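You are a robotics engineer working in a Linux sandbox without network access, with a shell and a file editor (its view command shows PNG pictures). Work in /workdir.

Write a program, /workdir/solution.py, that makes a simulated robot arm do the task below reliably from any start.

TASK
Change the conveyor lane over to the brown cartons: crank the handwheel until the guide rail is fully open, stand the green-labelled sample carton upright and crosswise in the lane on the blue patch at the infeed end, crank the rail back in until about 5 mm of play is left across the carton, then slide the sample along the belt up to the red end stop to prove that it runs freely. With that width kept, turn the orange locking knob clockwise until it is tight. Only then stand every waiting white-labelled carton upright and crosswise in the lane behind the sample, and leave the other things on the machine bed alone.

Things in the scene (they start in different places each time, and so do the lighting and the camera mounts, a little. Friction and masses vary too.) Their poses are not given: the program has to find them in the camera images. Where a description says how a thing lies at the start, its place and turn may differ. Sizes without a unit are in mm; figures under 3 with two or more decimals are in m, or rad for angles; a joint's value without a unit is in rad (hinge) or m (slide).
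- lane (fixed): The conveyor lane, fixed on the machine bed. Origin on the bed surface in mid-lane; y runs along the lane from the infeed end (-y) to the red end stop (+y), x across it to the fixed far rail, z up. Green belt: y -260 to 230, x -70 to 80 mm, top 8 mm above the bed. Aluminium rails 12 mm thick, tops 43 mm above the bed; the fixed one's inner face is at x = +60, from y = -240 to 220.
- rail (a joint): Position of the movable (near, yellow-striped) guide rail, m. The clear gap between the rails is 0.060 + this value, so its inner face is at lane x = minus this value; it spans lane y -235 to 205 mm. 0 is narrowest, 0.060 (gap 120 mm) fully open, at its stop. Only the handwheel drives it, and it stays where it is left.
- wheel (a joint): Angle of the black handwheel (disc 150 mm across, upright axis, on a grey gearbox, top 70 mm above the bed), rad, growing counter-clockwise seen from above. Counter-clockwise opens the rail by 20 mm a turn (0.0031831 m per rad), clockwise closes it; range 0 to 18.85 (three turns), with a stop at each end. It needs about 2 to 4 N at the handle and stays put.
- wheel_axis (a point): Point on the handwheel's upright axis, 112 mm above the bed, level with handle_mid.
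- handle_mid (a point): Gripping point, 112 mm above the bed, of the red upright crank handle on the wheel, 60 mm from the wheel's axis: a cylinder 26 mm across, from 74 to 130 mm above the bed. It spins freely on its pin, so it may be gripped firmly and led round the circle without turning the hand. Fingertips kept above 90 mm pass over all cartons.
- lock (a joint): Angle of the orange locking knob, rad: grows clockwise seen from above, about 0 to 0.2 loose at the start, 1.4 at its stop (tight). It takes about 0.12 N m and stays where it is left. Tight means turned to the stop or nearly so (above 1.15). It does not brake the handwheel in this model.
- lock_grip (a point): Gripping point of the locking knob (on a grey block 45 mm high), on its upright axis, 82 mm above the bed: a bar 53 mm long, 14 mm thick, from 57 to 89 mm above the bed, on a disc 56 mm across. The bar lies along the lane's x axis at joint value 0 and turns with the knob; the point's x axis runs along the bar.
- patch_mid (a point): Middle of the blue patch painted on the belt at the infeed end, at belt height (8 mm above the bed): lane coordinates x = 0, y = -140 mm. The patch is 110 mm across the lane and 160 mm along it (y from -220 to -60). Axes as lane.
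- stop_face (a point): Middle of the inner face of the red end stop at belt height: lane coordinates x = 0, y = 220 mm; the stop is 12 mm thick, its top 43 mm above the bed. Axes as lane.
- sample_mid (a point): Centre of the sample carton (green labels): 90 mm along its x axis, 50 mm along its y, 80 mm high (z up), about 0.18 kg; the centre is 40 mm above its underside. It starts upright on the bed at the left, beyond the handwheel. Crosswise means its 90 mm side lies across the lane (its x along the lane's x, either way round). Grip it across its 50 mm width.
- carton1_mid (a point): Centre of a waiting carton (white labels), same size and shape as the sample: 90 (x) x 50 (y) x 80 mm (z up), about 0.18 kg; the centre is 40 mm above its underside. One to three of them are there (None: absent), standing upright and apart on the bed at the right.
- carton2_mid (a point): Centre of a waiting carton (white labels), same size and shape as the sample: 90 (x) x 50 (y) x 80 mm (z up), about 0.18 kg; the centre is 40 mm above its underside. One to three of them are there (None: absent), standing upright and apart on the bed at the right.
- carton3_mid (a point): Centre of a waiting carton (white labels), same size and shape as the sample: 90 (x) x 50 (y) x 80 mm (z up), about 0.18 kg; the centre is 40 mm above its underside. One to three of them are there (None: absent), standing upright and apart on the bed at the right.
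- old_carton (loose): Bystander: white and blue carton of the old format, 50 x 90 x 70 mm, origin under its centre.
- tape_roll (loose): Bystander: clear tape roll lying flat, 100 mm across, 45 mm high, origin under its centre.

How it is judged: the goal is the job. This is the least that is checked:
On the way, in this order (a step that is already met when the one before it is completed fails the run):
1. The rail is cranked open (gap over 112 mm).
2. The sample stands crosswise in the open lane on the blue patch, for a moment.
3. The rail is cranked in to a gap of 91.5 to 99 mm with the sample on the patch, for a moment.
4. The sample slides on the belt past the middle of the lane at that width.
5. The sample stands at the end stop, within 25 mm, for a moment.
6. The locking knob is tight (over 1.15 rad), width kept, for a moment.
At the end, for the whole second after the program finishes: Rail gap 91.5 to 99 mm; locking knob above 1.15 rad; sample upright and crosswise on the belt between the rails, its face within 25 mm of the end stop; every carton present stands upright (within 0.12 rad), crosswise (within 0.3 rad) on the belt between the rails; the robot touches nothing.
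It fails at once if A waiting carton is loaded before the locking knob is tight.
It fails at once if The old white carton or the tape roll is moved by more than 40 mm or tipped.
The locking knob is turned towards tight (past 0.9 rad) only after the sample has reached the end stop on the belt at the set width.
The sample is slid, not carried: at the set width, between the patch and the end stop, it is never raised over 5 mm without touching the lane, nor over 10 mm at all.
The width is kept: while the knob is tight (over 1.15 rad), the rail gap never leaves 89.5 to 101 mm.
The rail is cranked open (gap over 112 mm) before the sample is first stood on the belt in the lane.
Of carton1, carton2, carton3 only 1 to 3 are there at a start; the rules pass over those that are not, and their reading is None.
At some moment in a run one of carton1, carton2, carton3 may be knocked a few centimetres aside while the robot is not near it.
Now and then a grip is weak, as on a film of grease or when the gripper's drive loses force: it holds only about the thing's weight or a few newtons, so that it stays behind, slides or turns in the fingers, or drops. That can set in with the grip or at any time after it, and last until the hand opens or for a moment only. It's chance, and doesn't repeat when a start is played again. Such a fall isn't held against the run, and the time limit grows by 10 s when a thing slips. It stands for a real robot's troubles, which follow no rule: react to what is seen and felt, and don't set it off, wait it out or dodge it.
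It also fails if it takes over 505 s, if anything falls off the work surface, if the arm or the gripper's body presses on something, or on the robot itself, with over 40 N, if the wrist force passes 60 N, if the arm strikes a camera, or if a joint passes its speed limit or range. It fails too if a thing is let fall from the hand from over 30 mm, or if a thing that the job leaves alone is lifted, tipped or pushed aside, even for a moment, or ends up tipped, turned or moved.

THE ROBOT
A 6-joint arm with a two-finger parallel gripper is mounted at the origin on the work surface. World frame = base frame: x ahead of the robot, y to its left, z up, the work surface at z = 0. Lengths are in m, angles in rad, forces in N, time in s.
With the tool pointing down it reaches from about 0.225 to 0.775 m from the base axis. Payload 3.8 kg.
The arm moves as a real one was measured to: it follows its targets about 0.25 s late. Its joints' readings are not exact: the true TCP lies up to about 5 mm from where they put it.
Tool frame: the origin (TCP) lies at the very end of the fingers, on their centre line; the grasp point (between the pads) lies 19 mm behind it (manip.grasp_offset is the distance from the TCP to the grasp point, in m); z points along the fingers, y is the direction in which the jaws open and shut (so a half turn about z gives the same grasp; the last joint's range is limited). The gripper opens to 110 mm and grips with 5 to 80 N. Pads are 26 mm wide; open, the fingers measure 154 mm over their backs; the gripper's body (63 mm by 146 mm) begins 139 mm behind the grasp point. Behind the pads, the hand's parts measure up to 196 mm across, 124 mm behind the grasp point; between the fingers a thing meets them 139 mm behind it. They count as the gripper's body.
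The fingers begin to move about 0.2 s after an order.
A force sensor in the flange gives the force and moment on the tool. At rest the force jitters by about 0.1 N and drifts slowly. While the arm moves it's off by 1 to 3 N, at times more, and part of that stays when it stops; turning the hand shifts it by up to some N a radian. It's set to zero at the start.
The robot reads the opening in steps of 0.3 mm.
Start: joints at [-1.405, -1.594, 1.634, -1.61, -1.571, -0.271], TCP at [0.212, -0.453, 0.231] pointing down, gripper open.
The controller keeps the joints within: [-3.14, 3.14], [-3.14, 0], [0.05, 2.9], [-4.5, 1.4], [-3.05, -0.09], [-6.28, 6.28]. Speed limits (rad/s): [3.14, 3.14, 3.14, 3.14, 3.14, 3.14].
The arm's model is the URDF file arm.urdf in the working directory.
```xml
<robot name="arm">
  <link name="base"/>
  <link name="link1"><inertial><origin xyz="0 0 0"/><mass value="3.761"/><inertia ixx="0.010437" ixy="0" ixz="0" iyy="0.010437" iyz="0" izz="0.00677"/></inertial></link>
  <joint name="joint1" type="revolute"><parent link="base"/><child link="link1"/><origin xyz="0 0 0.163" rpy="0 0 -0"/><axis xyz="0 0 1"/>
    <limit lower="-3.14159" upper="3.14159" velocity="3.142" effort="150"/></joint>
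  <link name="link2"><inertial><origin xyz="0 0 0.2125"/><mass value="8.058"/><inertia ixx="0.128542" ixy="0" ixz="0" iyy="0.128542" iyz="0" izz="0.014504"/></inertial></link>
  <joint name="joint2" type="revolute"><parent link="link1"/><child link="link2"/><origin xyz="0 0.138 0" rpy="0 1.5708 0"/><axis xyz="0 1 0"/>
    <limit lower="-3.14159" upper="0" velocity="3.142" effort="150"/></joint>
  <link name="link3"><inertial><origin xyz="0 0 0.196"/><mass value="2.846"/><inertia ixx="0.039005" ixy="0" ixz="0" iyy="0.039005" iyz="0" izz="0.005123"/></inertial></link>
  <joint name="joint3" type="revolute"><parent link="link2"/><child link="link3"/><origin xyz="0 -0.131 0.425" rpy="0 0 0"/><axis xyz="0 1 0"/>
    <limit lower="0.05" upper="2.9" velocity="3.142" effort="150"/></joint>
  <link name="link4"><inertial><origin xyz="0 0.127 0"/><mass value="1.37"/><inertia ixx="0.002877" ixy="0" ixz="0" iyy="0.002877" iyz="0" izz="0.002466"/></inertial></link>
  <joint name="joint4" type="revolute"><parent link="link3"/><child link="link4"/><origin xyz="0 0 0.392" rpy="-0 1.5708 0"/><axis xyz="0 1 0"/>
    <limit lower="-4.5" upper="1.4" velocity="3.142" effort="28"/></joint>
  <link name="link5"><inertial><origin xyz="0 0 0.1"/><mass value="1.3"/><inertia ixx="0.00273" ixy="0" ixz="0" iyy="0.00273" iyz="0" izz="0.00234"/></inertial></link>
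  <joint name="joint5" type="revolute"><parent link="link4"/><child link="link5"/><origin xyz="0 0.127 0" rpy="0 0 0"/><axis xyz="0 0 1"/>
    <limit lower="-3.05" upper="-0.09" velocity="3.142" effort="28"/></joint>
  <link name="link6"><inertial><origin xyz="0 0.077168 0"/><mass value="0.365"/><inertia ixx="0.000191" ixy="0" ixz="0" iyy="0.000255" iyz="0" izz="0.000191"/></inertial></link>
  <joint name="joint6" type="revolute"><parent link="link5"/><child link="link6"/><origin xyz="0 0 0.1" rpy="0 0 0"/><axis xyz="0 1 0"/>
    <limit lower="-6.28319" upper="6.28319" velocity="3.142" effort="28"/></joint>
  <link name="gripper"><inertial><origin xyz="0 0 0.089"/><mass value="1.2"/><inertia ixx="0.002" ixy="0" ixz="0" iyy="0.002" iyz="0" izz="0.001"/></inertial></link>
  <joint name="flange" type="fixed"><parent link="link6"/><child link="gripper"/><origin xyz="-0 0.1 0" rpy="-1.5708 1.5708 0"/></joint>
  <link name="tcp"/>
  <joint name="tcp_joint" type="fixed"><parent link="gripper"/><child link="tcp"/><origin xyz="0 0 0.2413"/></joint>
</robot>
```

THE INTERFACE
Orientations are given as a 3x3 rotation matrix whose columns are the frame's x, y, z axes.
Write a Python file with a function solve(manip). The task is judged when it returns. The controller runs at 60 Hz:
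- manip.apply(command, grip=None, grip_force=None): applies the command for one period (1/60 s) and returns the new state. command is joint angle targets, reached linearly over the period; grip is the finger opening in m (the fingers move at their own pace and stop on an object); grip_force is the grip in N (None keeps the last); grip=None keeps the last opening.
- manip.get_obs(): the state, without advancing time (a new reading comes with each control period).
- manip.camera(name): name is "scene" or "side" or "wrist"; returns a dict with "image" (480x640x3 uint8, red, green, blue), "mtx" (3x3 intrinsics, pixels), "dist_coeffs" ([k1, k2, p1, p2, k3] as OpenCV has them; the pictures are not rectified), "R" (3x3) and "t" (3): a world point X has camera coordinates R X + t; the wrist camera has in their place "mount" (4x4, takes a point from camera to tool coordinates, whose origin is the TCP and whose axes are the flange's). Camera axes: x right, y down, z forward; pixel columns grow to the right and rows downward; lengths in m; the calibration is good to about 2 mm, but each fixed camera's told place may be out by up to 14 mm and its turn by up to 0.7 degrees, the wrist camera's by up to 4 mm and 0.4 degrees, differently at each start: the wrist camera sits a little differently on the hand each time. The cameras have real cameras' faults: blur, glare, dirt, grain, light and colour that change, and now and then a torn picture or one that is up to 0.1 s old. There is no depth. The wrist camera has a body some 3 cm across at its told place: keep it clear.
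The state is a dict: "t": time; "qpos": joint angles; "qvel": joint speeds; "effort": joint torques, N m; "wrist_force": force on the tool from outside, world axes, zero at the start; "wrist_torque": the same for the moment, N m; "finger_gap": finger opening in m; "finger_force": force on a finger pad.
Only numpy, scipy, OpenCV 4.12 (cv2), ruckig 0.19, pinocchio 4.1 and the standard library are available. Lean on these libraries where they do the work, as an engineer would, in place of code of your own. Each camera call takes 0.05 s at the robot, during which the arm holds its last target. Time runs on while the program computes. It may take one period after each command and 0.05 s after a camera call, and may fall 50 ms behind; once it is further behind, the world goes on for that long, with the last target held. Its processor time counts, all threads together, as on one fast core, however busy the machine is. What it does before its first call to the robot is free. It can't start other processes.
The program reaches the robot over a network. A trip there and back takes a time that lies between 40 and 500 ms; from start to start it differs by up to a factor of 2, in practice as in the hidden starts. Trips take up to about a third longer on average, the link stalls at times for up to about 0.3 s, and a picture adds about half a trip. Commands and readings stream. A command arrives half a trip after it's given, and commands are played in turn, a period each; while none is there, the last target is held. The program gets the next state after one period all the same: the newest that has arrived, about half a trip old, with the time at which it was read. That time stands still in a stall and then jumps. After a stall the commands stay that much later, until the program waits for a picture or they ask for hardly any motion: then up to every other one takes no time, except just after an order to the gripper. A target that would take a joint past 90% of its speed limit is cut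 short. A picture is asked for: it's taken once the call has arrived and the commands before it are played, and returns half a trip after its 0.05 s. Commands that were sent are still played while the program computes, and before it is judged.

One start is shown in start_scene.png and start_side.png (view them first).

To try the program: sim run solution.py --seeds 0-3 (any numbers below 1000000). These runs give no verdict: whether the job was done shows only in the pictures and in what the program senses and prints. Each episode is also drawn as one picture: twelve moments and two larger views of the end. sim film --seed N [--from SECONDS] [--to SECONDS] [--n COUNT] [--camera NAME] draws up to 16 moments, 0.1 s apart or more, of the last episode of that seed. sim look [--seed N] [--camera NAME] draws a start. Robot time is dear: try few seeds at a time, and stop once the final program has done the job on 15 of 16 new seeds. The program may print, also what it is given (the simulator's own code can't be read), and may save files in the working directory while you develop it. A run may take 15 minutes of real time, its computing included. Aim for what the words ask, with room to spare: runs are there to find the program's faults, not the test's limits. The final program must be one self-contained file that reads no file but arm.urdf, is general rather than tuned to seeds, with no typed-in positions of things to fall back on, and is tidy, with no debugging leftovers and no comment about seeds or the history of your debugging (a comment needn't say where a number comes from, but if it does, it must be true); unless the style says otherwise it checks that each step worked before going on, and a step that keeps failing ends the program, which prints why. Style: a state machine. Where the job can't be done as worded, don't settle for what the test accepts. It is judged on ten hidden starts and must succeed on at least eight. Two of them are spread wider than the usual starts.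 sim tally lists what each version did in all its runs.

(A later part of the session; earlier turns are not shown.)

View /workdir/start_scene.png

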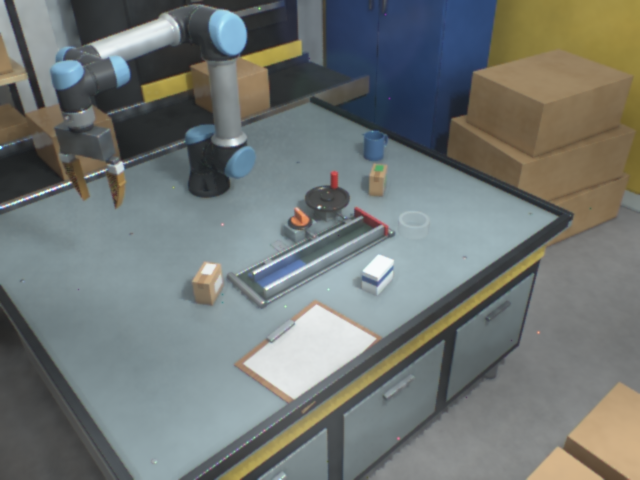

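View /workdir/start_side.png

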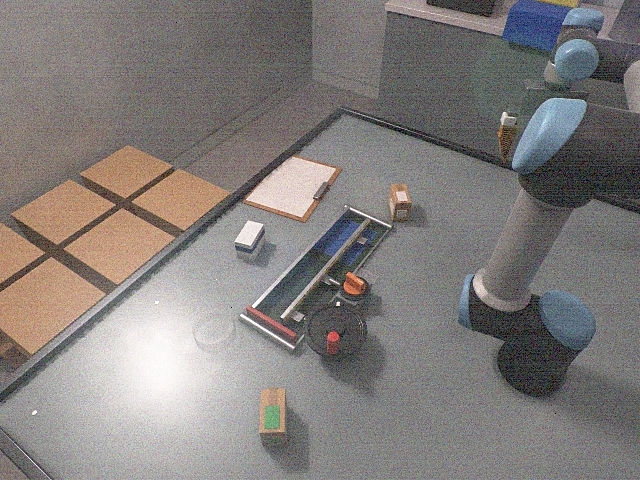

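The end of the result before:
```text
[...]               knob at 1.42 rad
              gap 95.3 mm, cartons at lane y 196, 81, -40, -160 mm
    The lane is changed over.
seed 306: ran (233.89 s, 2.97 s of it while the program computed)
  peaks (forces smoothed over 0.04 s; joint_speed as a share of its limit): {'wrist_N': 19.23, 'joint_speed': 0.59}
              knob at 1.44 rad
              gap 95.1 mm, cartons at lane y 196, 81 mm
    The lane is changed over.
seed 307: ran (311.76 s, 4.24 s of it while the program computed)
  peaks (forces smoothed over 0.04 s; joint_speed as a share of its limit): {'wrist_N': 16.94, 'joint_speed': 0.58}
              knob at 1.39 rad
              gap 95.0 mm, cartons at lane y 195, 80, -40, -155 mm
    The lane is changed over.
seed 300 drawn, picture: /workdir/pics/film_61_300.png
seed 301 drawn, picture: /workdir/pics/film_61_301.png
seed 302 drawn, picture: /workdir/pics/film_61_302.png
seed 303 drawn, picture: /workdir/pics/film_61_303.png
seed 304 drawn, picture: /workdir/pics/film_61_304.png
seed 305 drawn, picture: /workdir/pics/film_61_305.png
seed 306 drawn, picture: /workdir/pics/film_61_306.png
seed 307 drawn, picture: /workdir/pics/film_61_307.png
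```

```bash
cd /workdir && sim run solution.py --seeds 308-315 > log308.txt 2>&1; grep -E "^seed|peaks|fail|Stop|gap |knob at|met a|no room|changed|clear_away|Error" log308.txt | cut -c1-220; sim tally | tail -3
```

View /workdir/pics/film_61_305.png

```text
seed 308: ran (275.62 s, 4.32 s of it while the program computed)
  peaks (forces smoothed over 0.04 s; joint_speed as a share of its limit): {'wrist_N': 22.46, 'joint_speed': 0.6}
              knob at 1.43 rad
              gap 95.4 mm, cartons at lane y 196, 81, -35 mm
    The lane is changed over.
seed 309: ran (234.4 s, 3.59 s of it while the program computed)
  peaks (forces smoothed over 0.04 s; joint_speed as a share of its limit): {'wrist_N': 22.35, 'joint_speed': 0.6}
              knob at 1.40 rad
              gap 95.7 mm, cartons at lane y 196, 80 mm
    The lane is changed over.
seed 310: ran (275.02 s, 3.87 s of it while the program computed)
  peaks (forces smoothed over 0.04 s; joint_speed as a share of its limit): {'wrist_N': 18.1, 'joint_speed': 0.58}
              knob at 1.33 rad
              gap 96.6 mm, cartons at lane y 195, 80, -40 mm
    The lane is changed over.
seed 311: ran (279.77 s, 4.27 s of it while the program computed)
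  peaks (forces smoothed over 0.04 s; joint_speed as a share of its limit): {'wrist_N': 20.16, 'joint_speed': 0.58}
              knob at 1.39 rad
              gap 95.1 mm, cartons at lane y 195, 80, -40 mm
    The lane is changed over.
seed 312: ran (252.82 s, 4.62 s of it while the program computed)
  peaks (forces smoothed over 0.04 s; joint_speed as a share of its limit): {'wrist_N': 19.7, 'joint_speed': 0.6}
              knob at 1.39 rad
              gap 95.8 mm, cartons at lane y 196, 81, -40 mm
    The lane is changed over.
seed 313: ran (251.77 s, 4.2 s of it while the program computed)
  peaks (forces smoothed over 0.04 s; joint_speed as a share of its limit): {'wrist_N': 20.03, 'joint_speed': 0.59}
              knob at 1.41 rad
              gap 95.8 mm, cartons at lane y 196, 81, -34 mm
    The lane is changed over.
seed 314: ran (64.48 s, 1.42 s of it while the program computed)
  peaks (forces smoothed over 0.04 s; joint_speed as a share of its limit): {'wrist_N': 1.2, 'joint_speed': 0.43}
              survey failed: the locking knob is not in sight
              survey failed: the locking knob is not in sight
              survey failed: the locking knob is not in sight
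              survey failed: the locking knob is not in sight
    Stopped: survey failed 4 times in a row, last because the locking knob is not in sight.
seed 315: ran (254.44 s, 3.62 s of it while the program computed)
  peaks (forces smoothed over 0.04 s; joint_speed as a share of its limit): {'wrist_N': 16.95, 'joint_speed': 0.58}
              knob at 1.40 rad
              gap 95.3 mm, cartons at lane y 195, 79, -41 mm
    The lane is changed over.
seed 308 drawn, picture: /workdir/pics/film_69_308.png
seed 309 drawn, picture: /workdir/pics/film_69_309.png
seed 310 drawn, picture: /workdir/pics/film_69_310.png
seed 311 drawn, picture: /workdir/pics/film_69_311.png
seed 312 drawn, picture: /workdir/pics/film_69_312.png
seed 313 drawn, picture: /workdir/pics/film_69_313.png
seed 314 drawn, picture: /workdir/pics/film_69_314.png
seed 315 drawn, picture: /workdir/pics/film_69_315.png
version 13, solution.py: 8 runs, on seeds 200-207; peak wrist force 25 N, highest fall 0 mm, largest shift of a thing to be left alone 0 mm
version 14, dev/x.py: 4 runs, on seeds 200-202,204; peak wrist force 25 N, highest fall 0 mm, largest shift of a thing to be left alone 0 mm
version 15, solution.py as it stands: 16 runs, on seeds 300-315; peak wrist force 22 N, highest fall 0 mm, largest shift of a thing to be left alone 0 mm
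```

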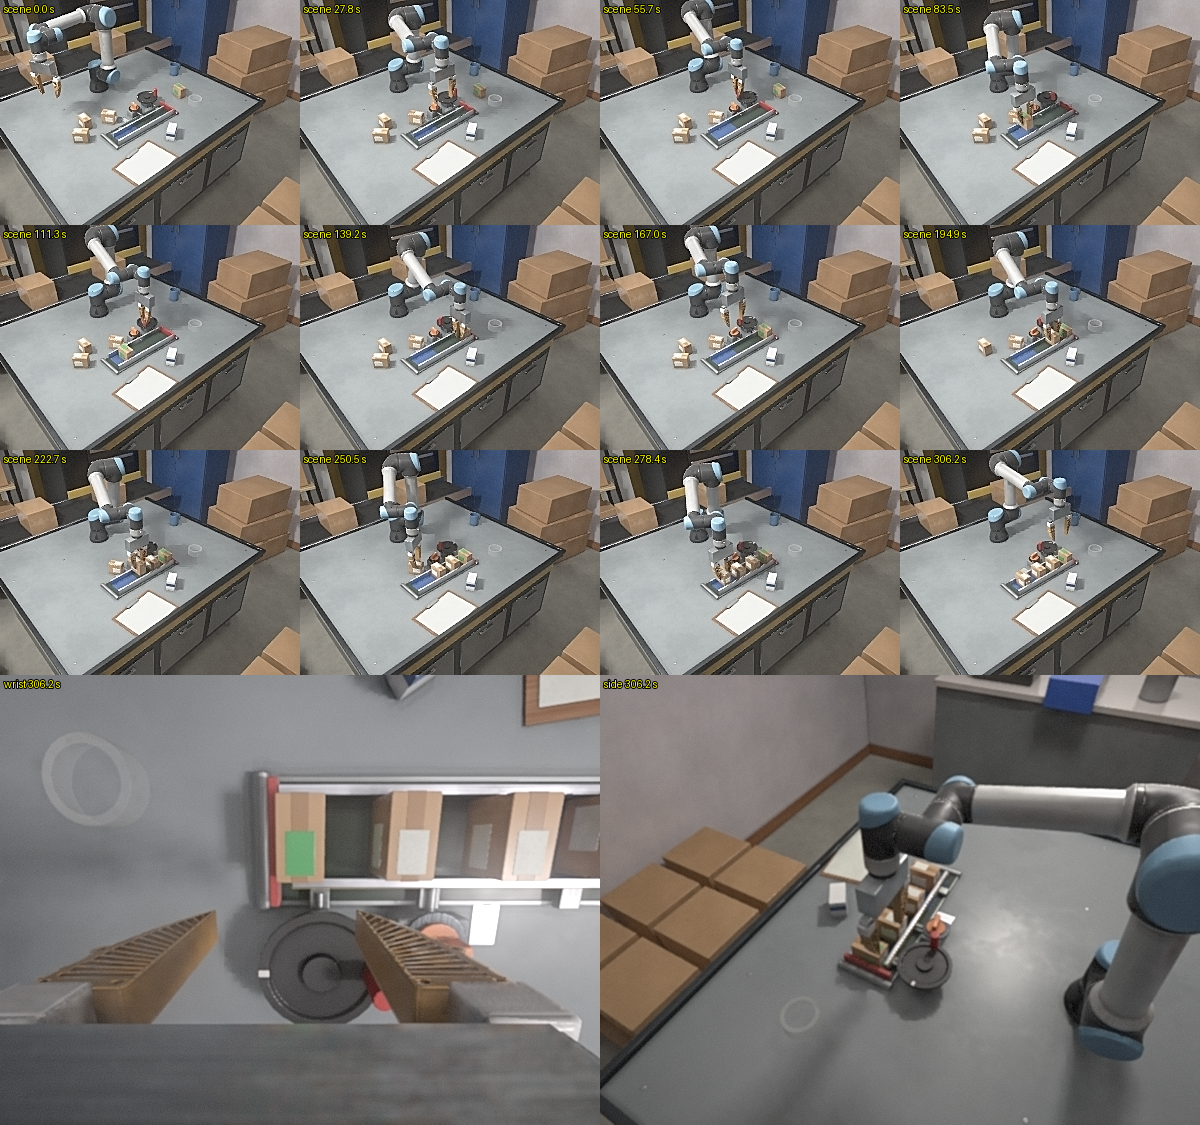

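```bash
cd /workdir && python3 - <<'E'
import cv2,glob,numpy as np
for name,seeds in(('a',range(300,308)),('b',range(308,316))):
    T=[]
    for s in seeds:
        im=cv2.imread(glob.glob(f'pics/film_*_{s}.png')[0])
        first=im[0:225,0:300]; last=im[450:675,900:1200]
        left=cv2.resize(np.vstack([first[50:225,20:280],last[50:225,20:280]]),(334,450),interpolation=cv2.INTER_CUBIC)
        t=np.hstack([left,im[675:1125,0:600]]); cv2.putText(t,str(s),(340,440),0,1,(0,255,255),2); T.append(t)
    cv2.imwrite(f'm{name}.png',np.vstack([np.hstack(T[i:i+2]) for i in range(0,8,2)]))
E
```

View /workdir/ma.png

View /workdir/mb.png

View /workdir/pics/film_69_314.png

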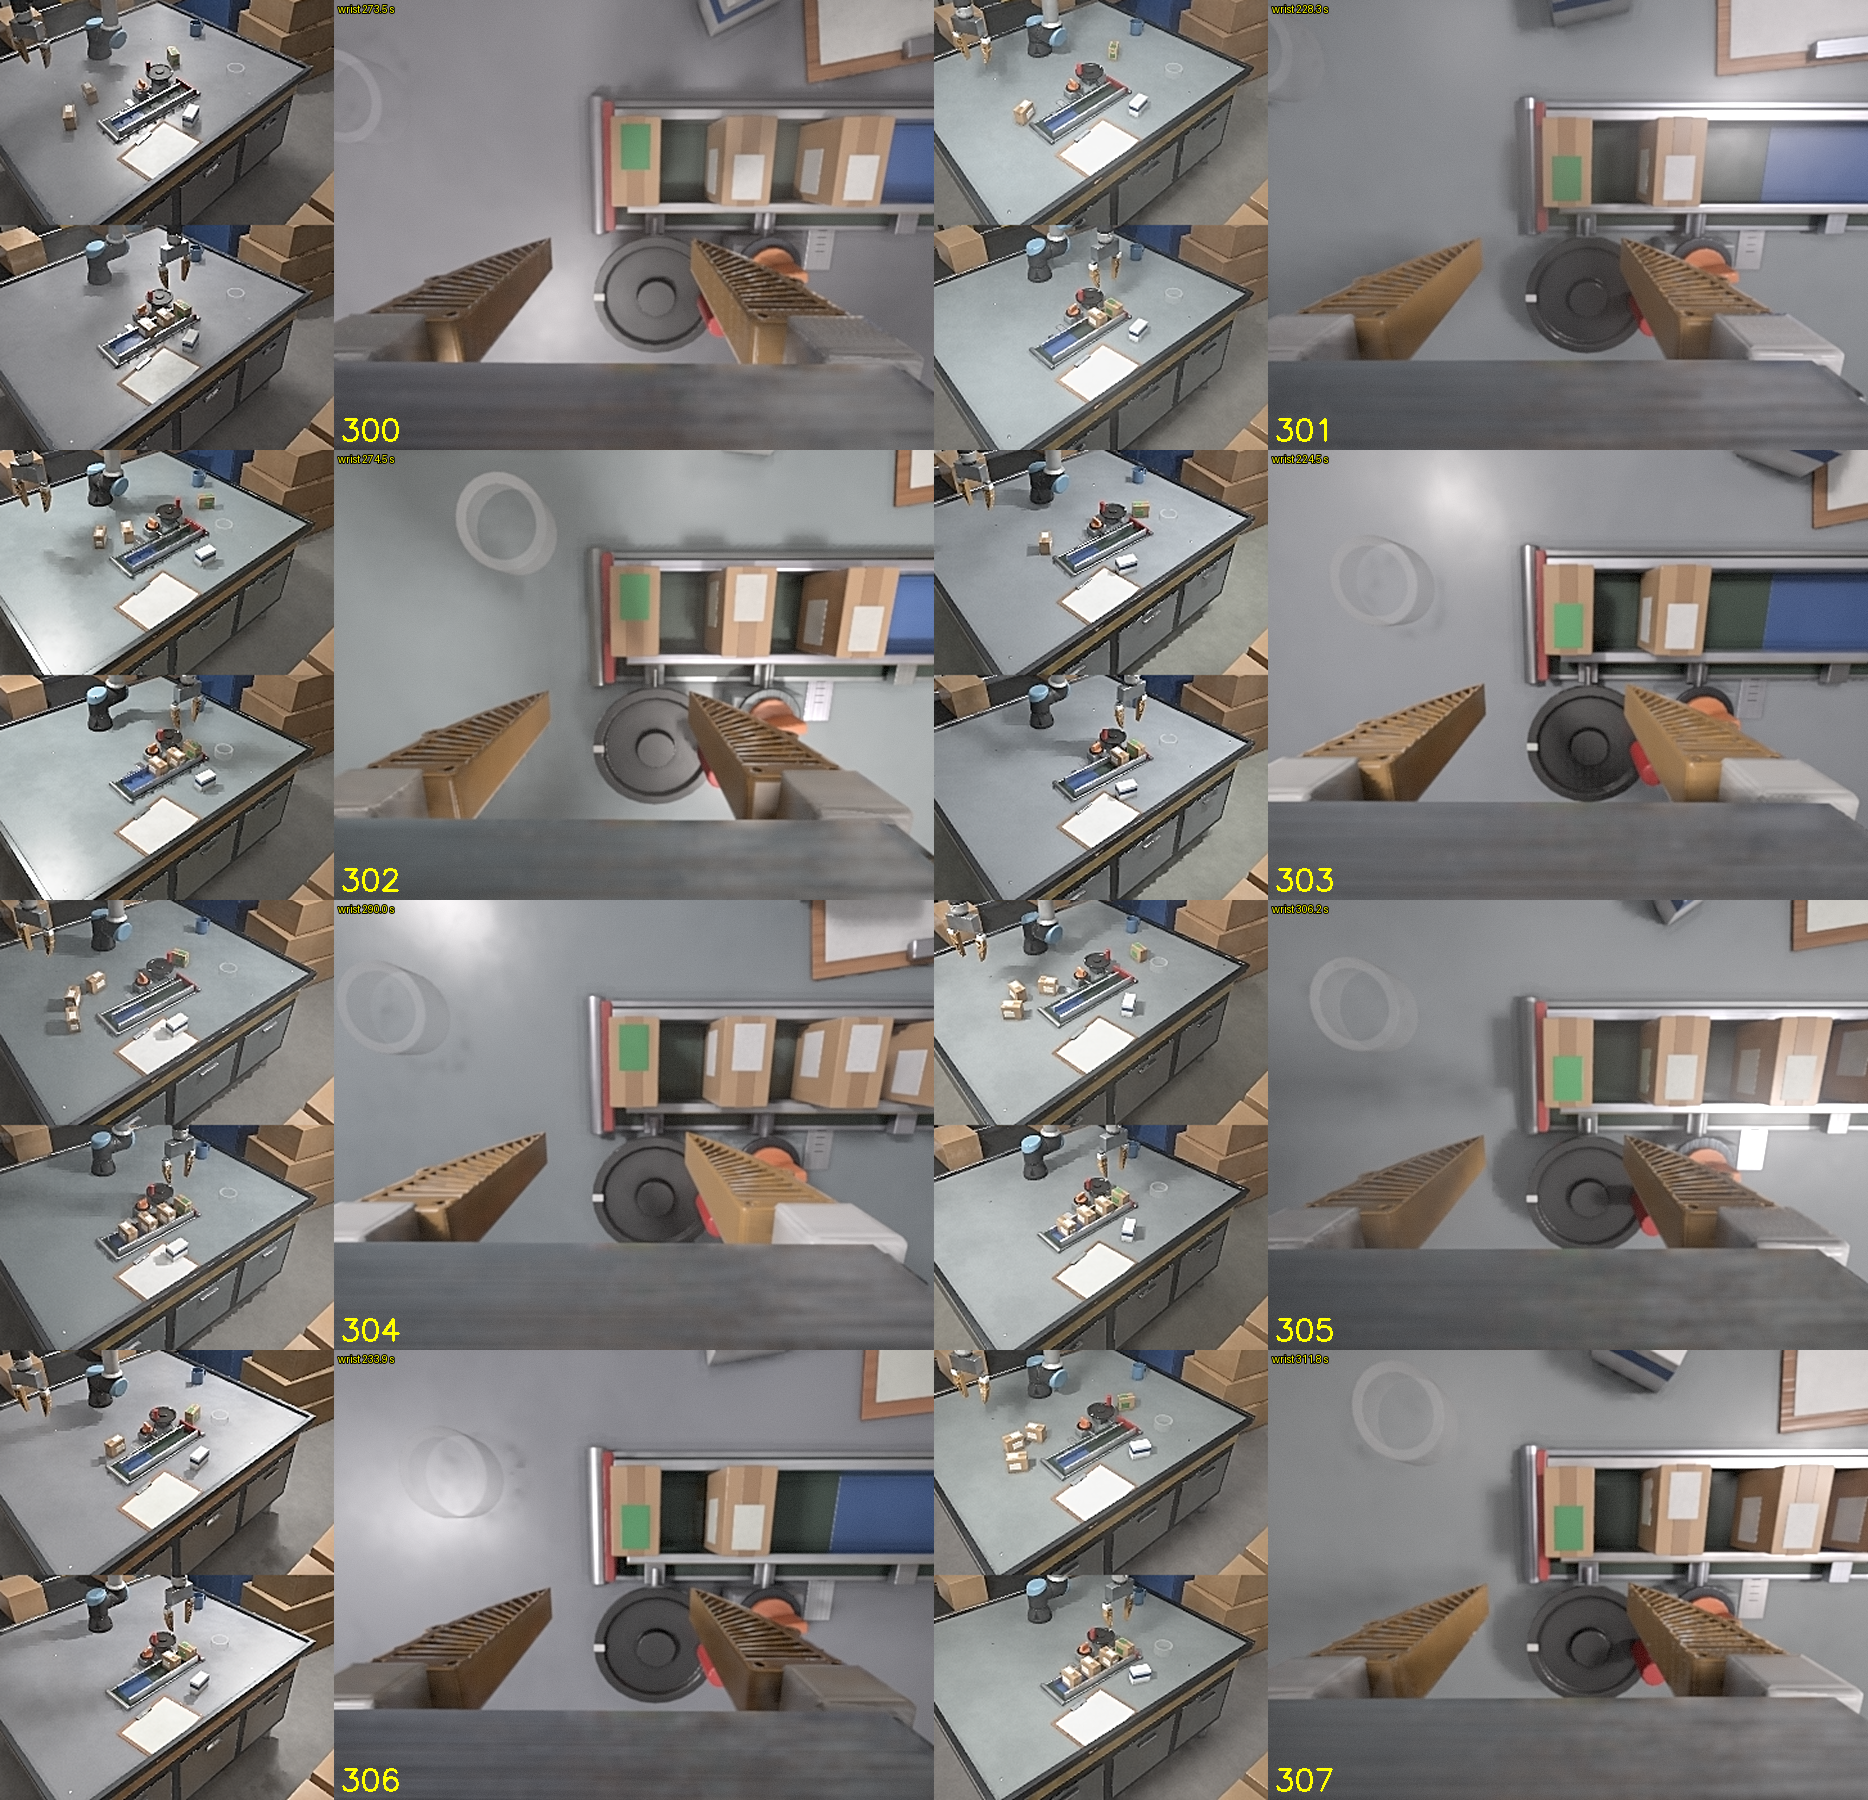

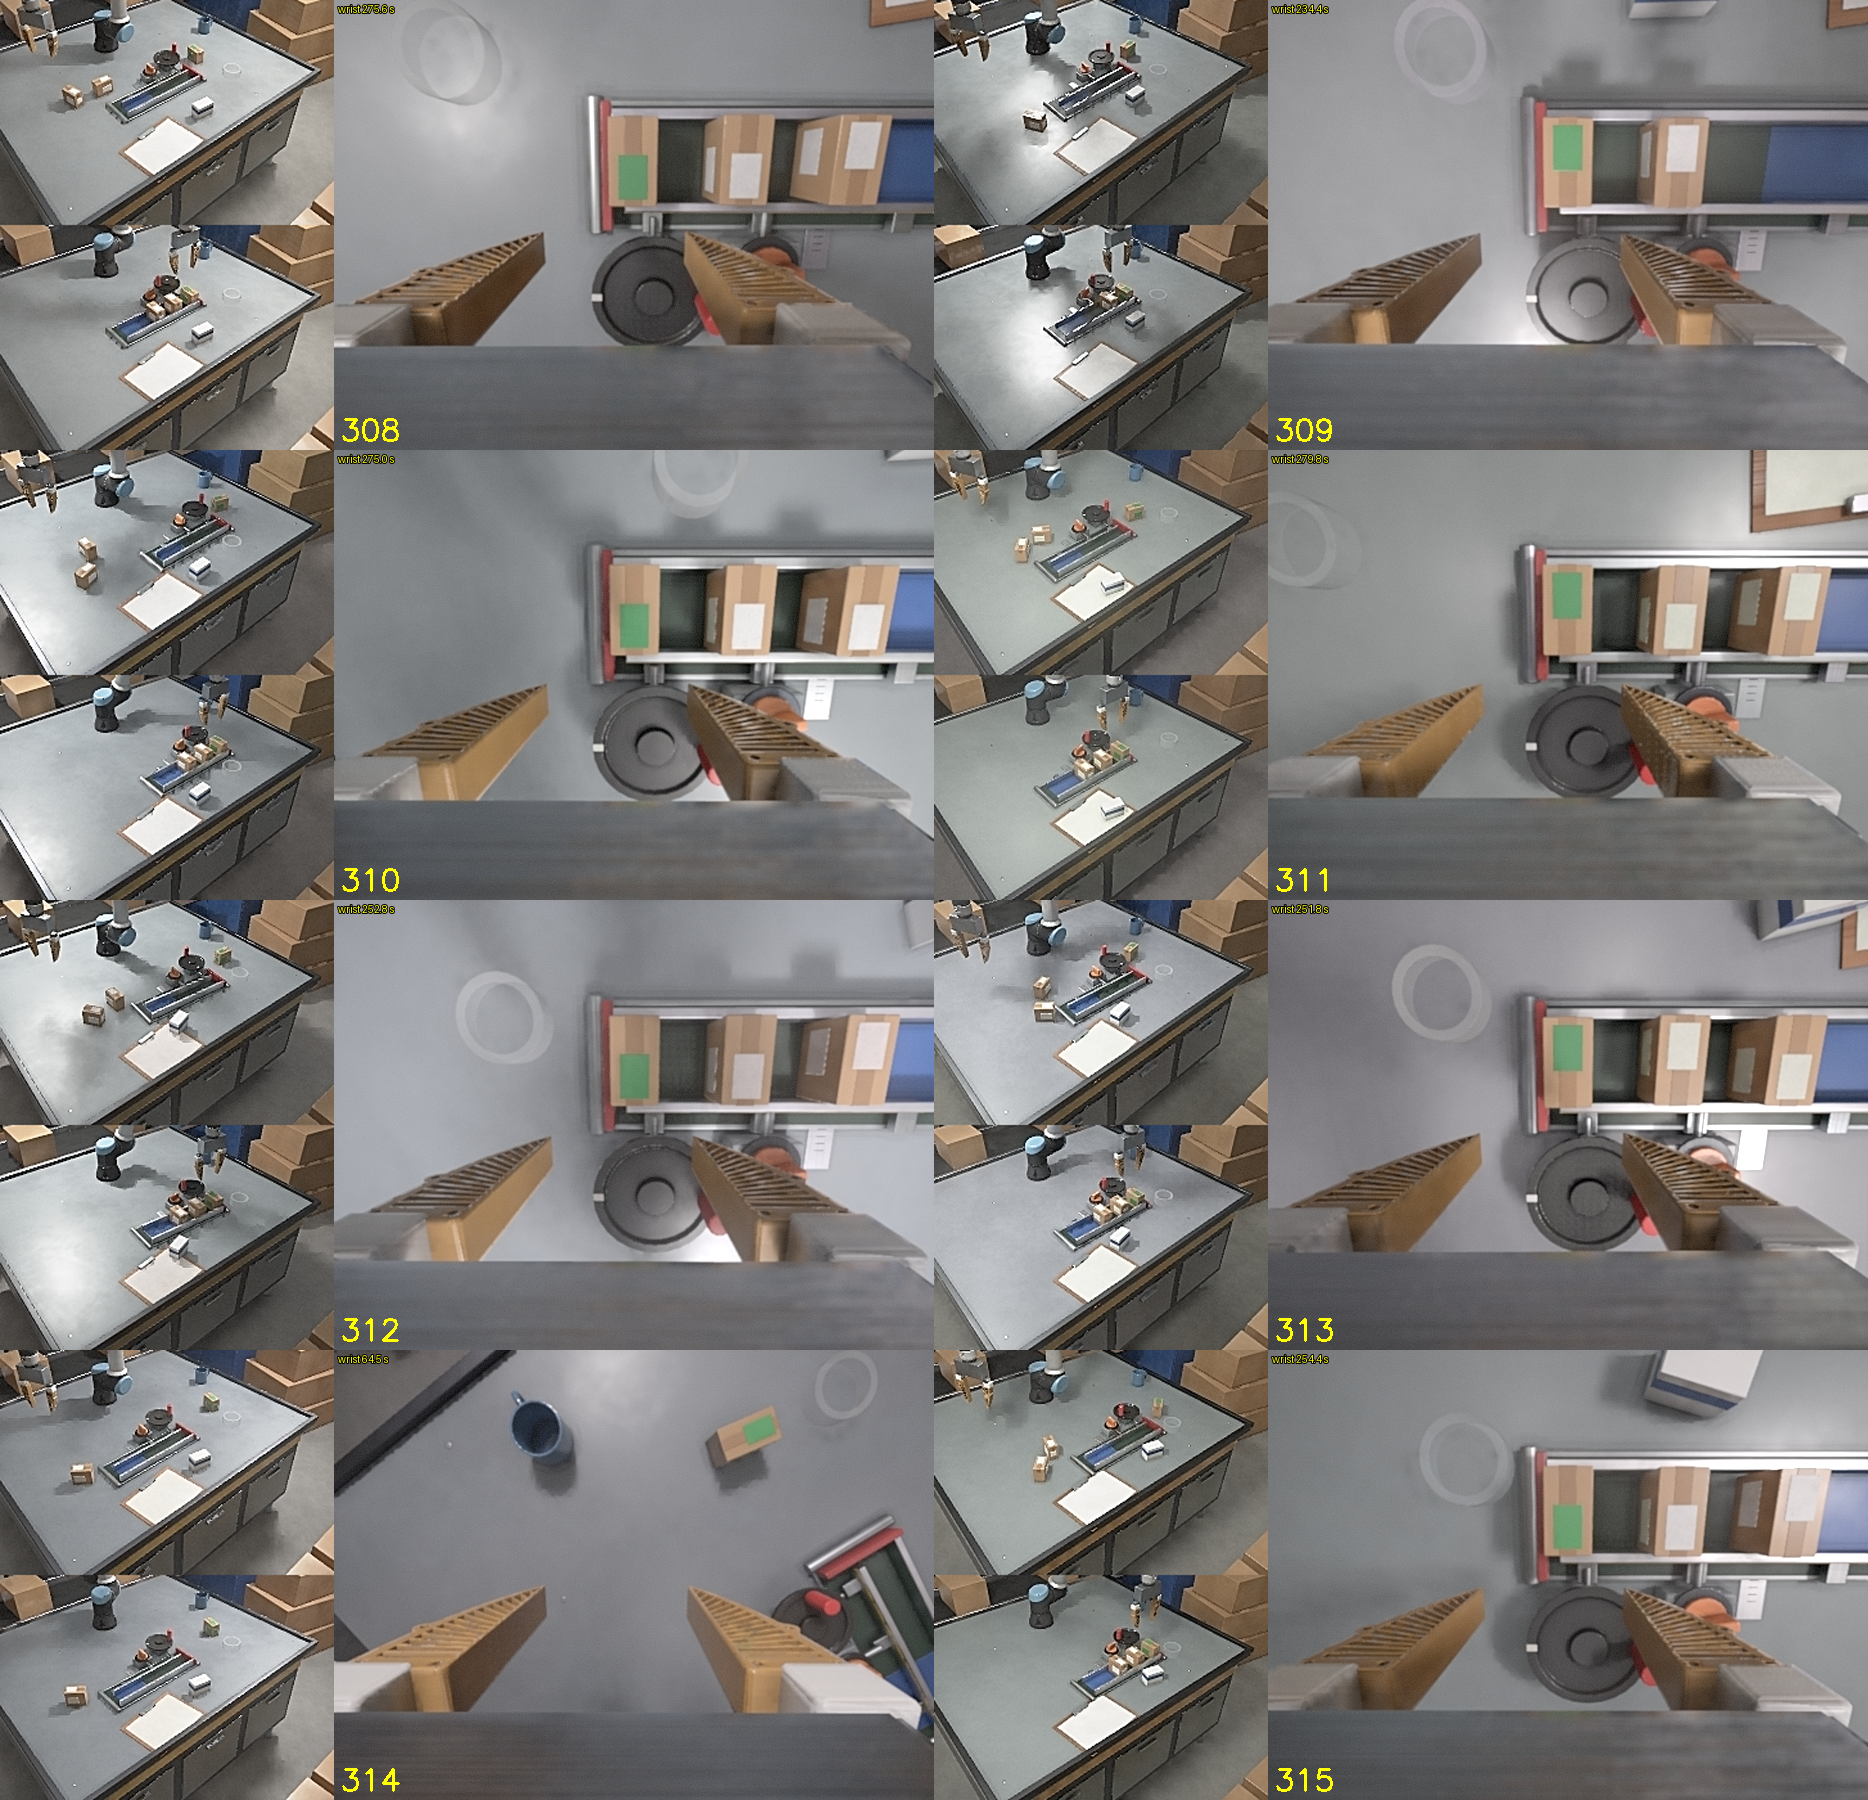

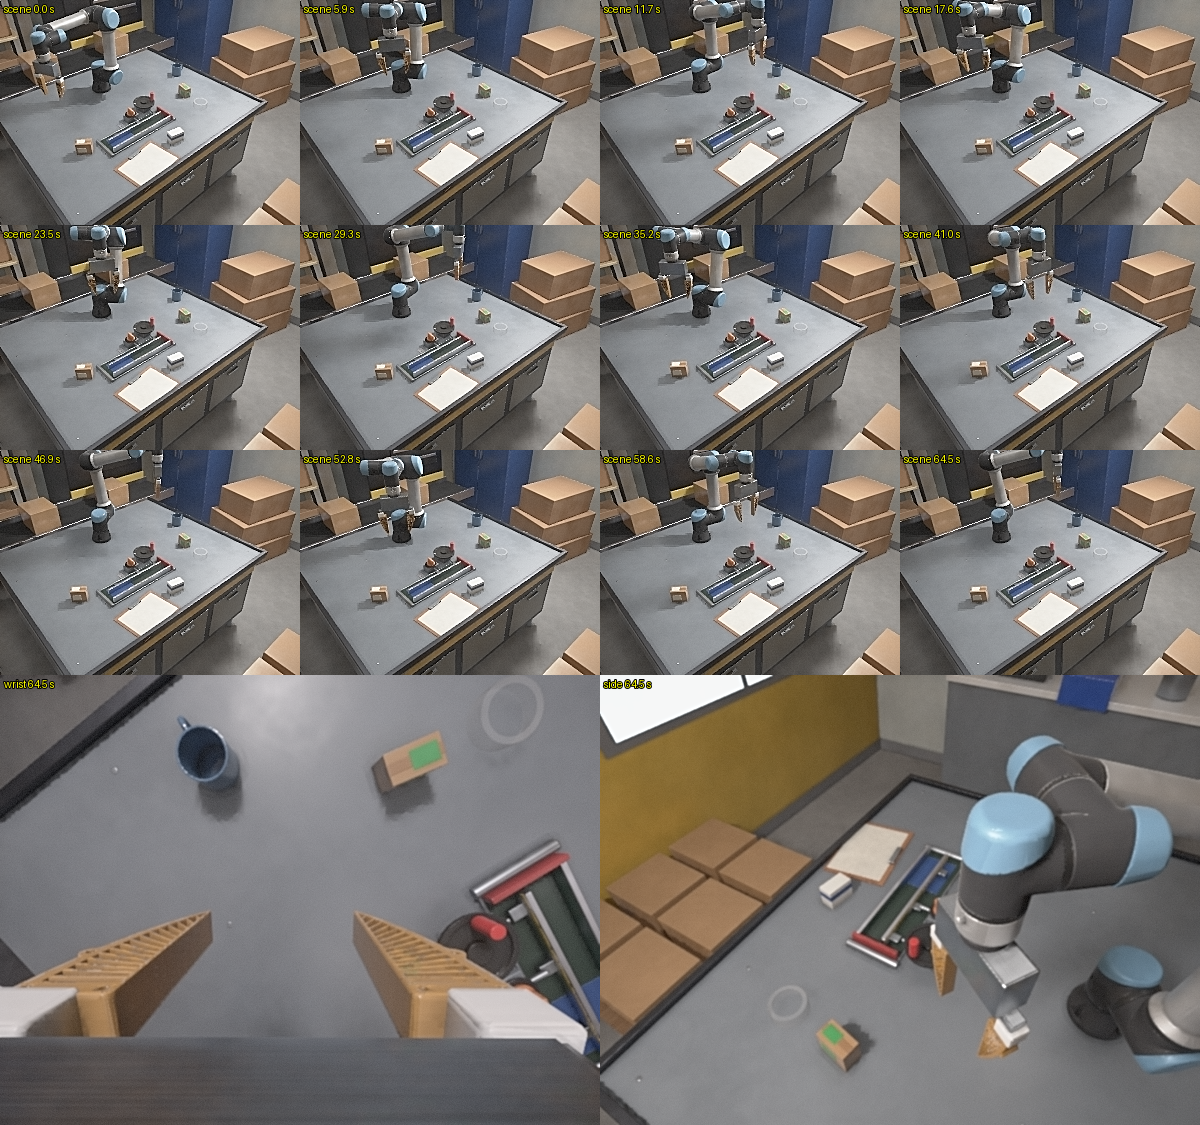

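```bash
cd /workdir && sim film --seed 314 --from 4 --to 11 --n 6 --camera wrist; grep -cE "failed" log300.txt log308.txt; cat dev/head.py dev/vision.py dev/arm.py dev/job.py | cmp - solution.py && echo same; sim tally | tail -1
```

```text
picture: /workdir/pics/part_2_314.png
log300.txt:0
log308.txt:5
same
version 15, solution.py as it stands: 16 runs, on seeds 300-315; peak wrist force 22 N, highest fall 0 mm, largest shift of a thing to be left alone 0 mm
```

View /workdir/pics/part_2_314.png

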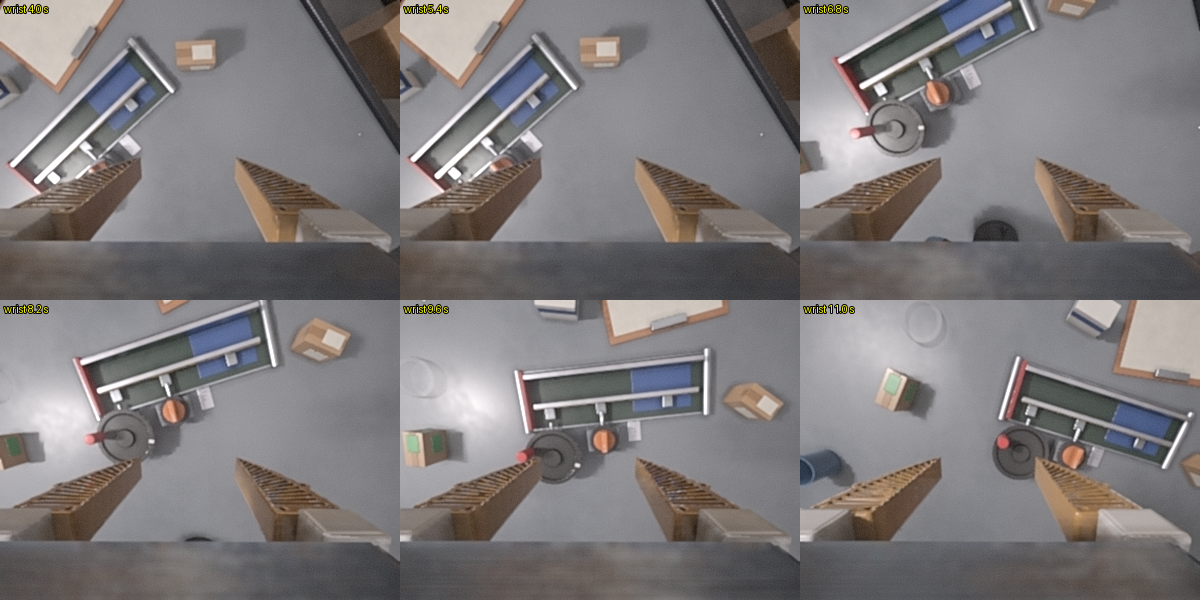

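```bash
cd /workdir && python3 - <<'E'
import cv2,numpy as np
im=cv2.imread('pics/part_2_314.png').astype(float)
for x,y in((937,93),(174,410),(604,440),(1073,457)):
    p=im[y-7:y+8,x-7:x+8]; print(np.percentile((p[...,2]-p[...,0])/(p[...,2]+10),[25,50,75]).round(2))
E
```

```text
[0.41 0.43 0.48]
[0.41 0.43 0.47]
[0.43 0.45 0.49]
[0.44 0.48 0.52]
```

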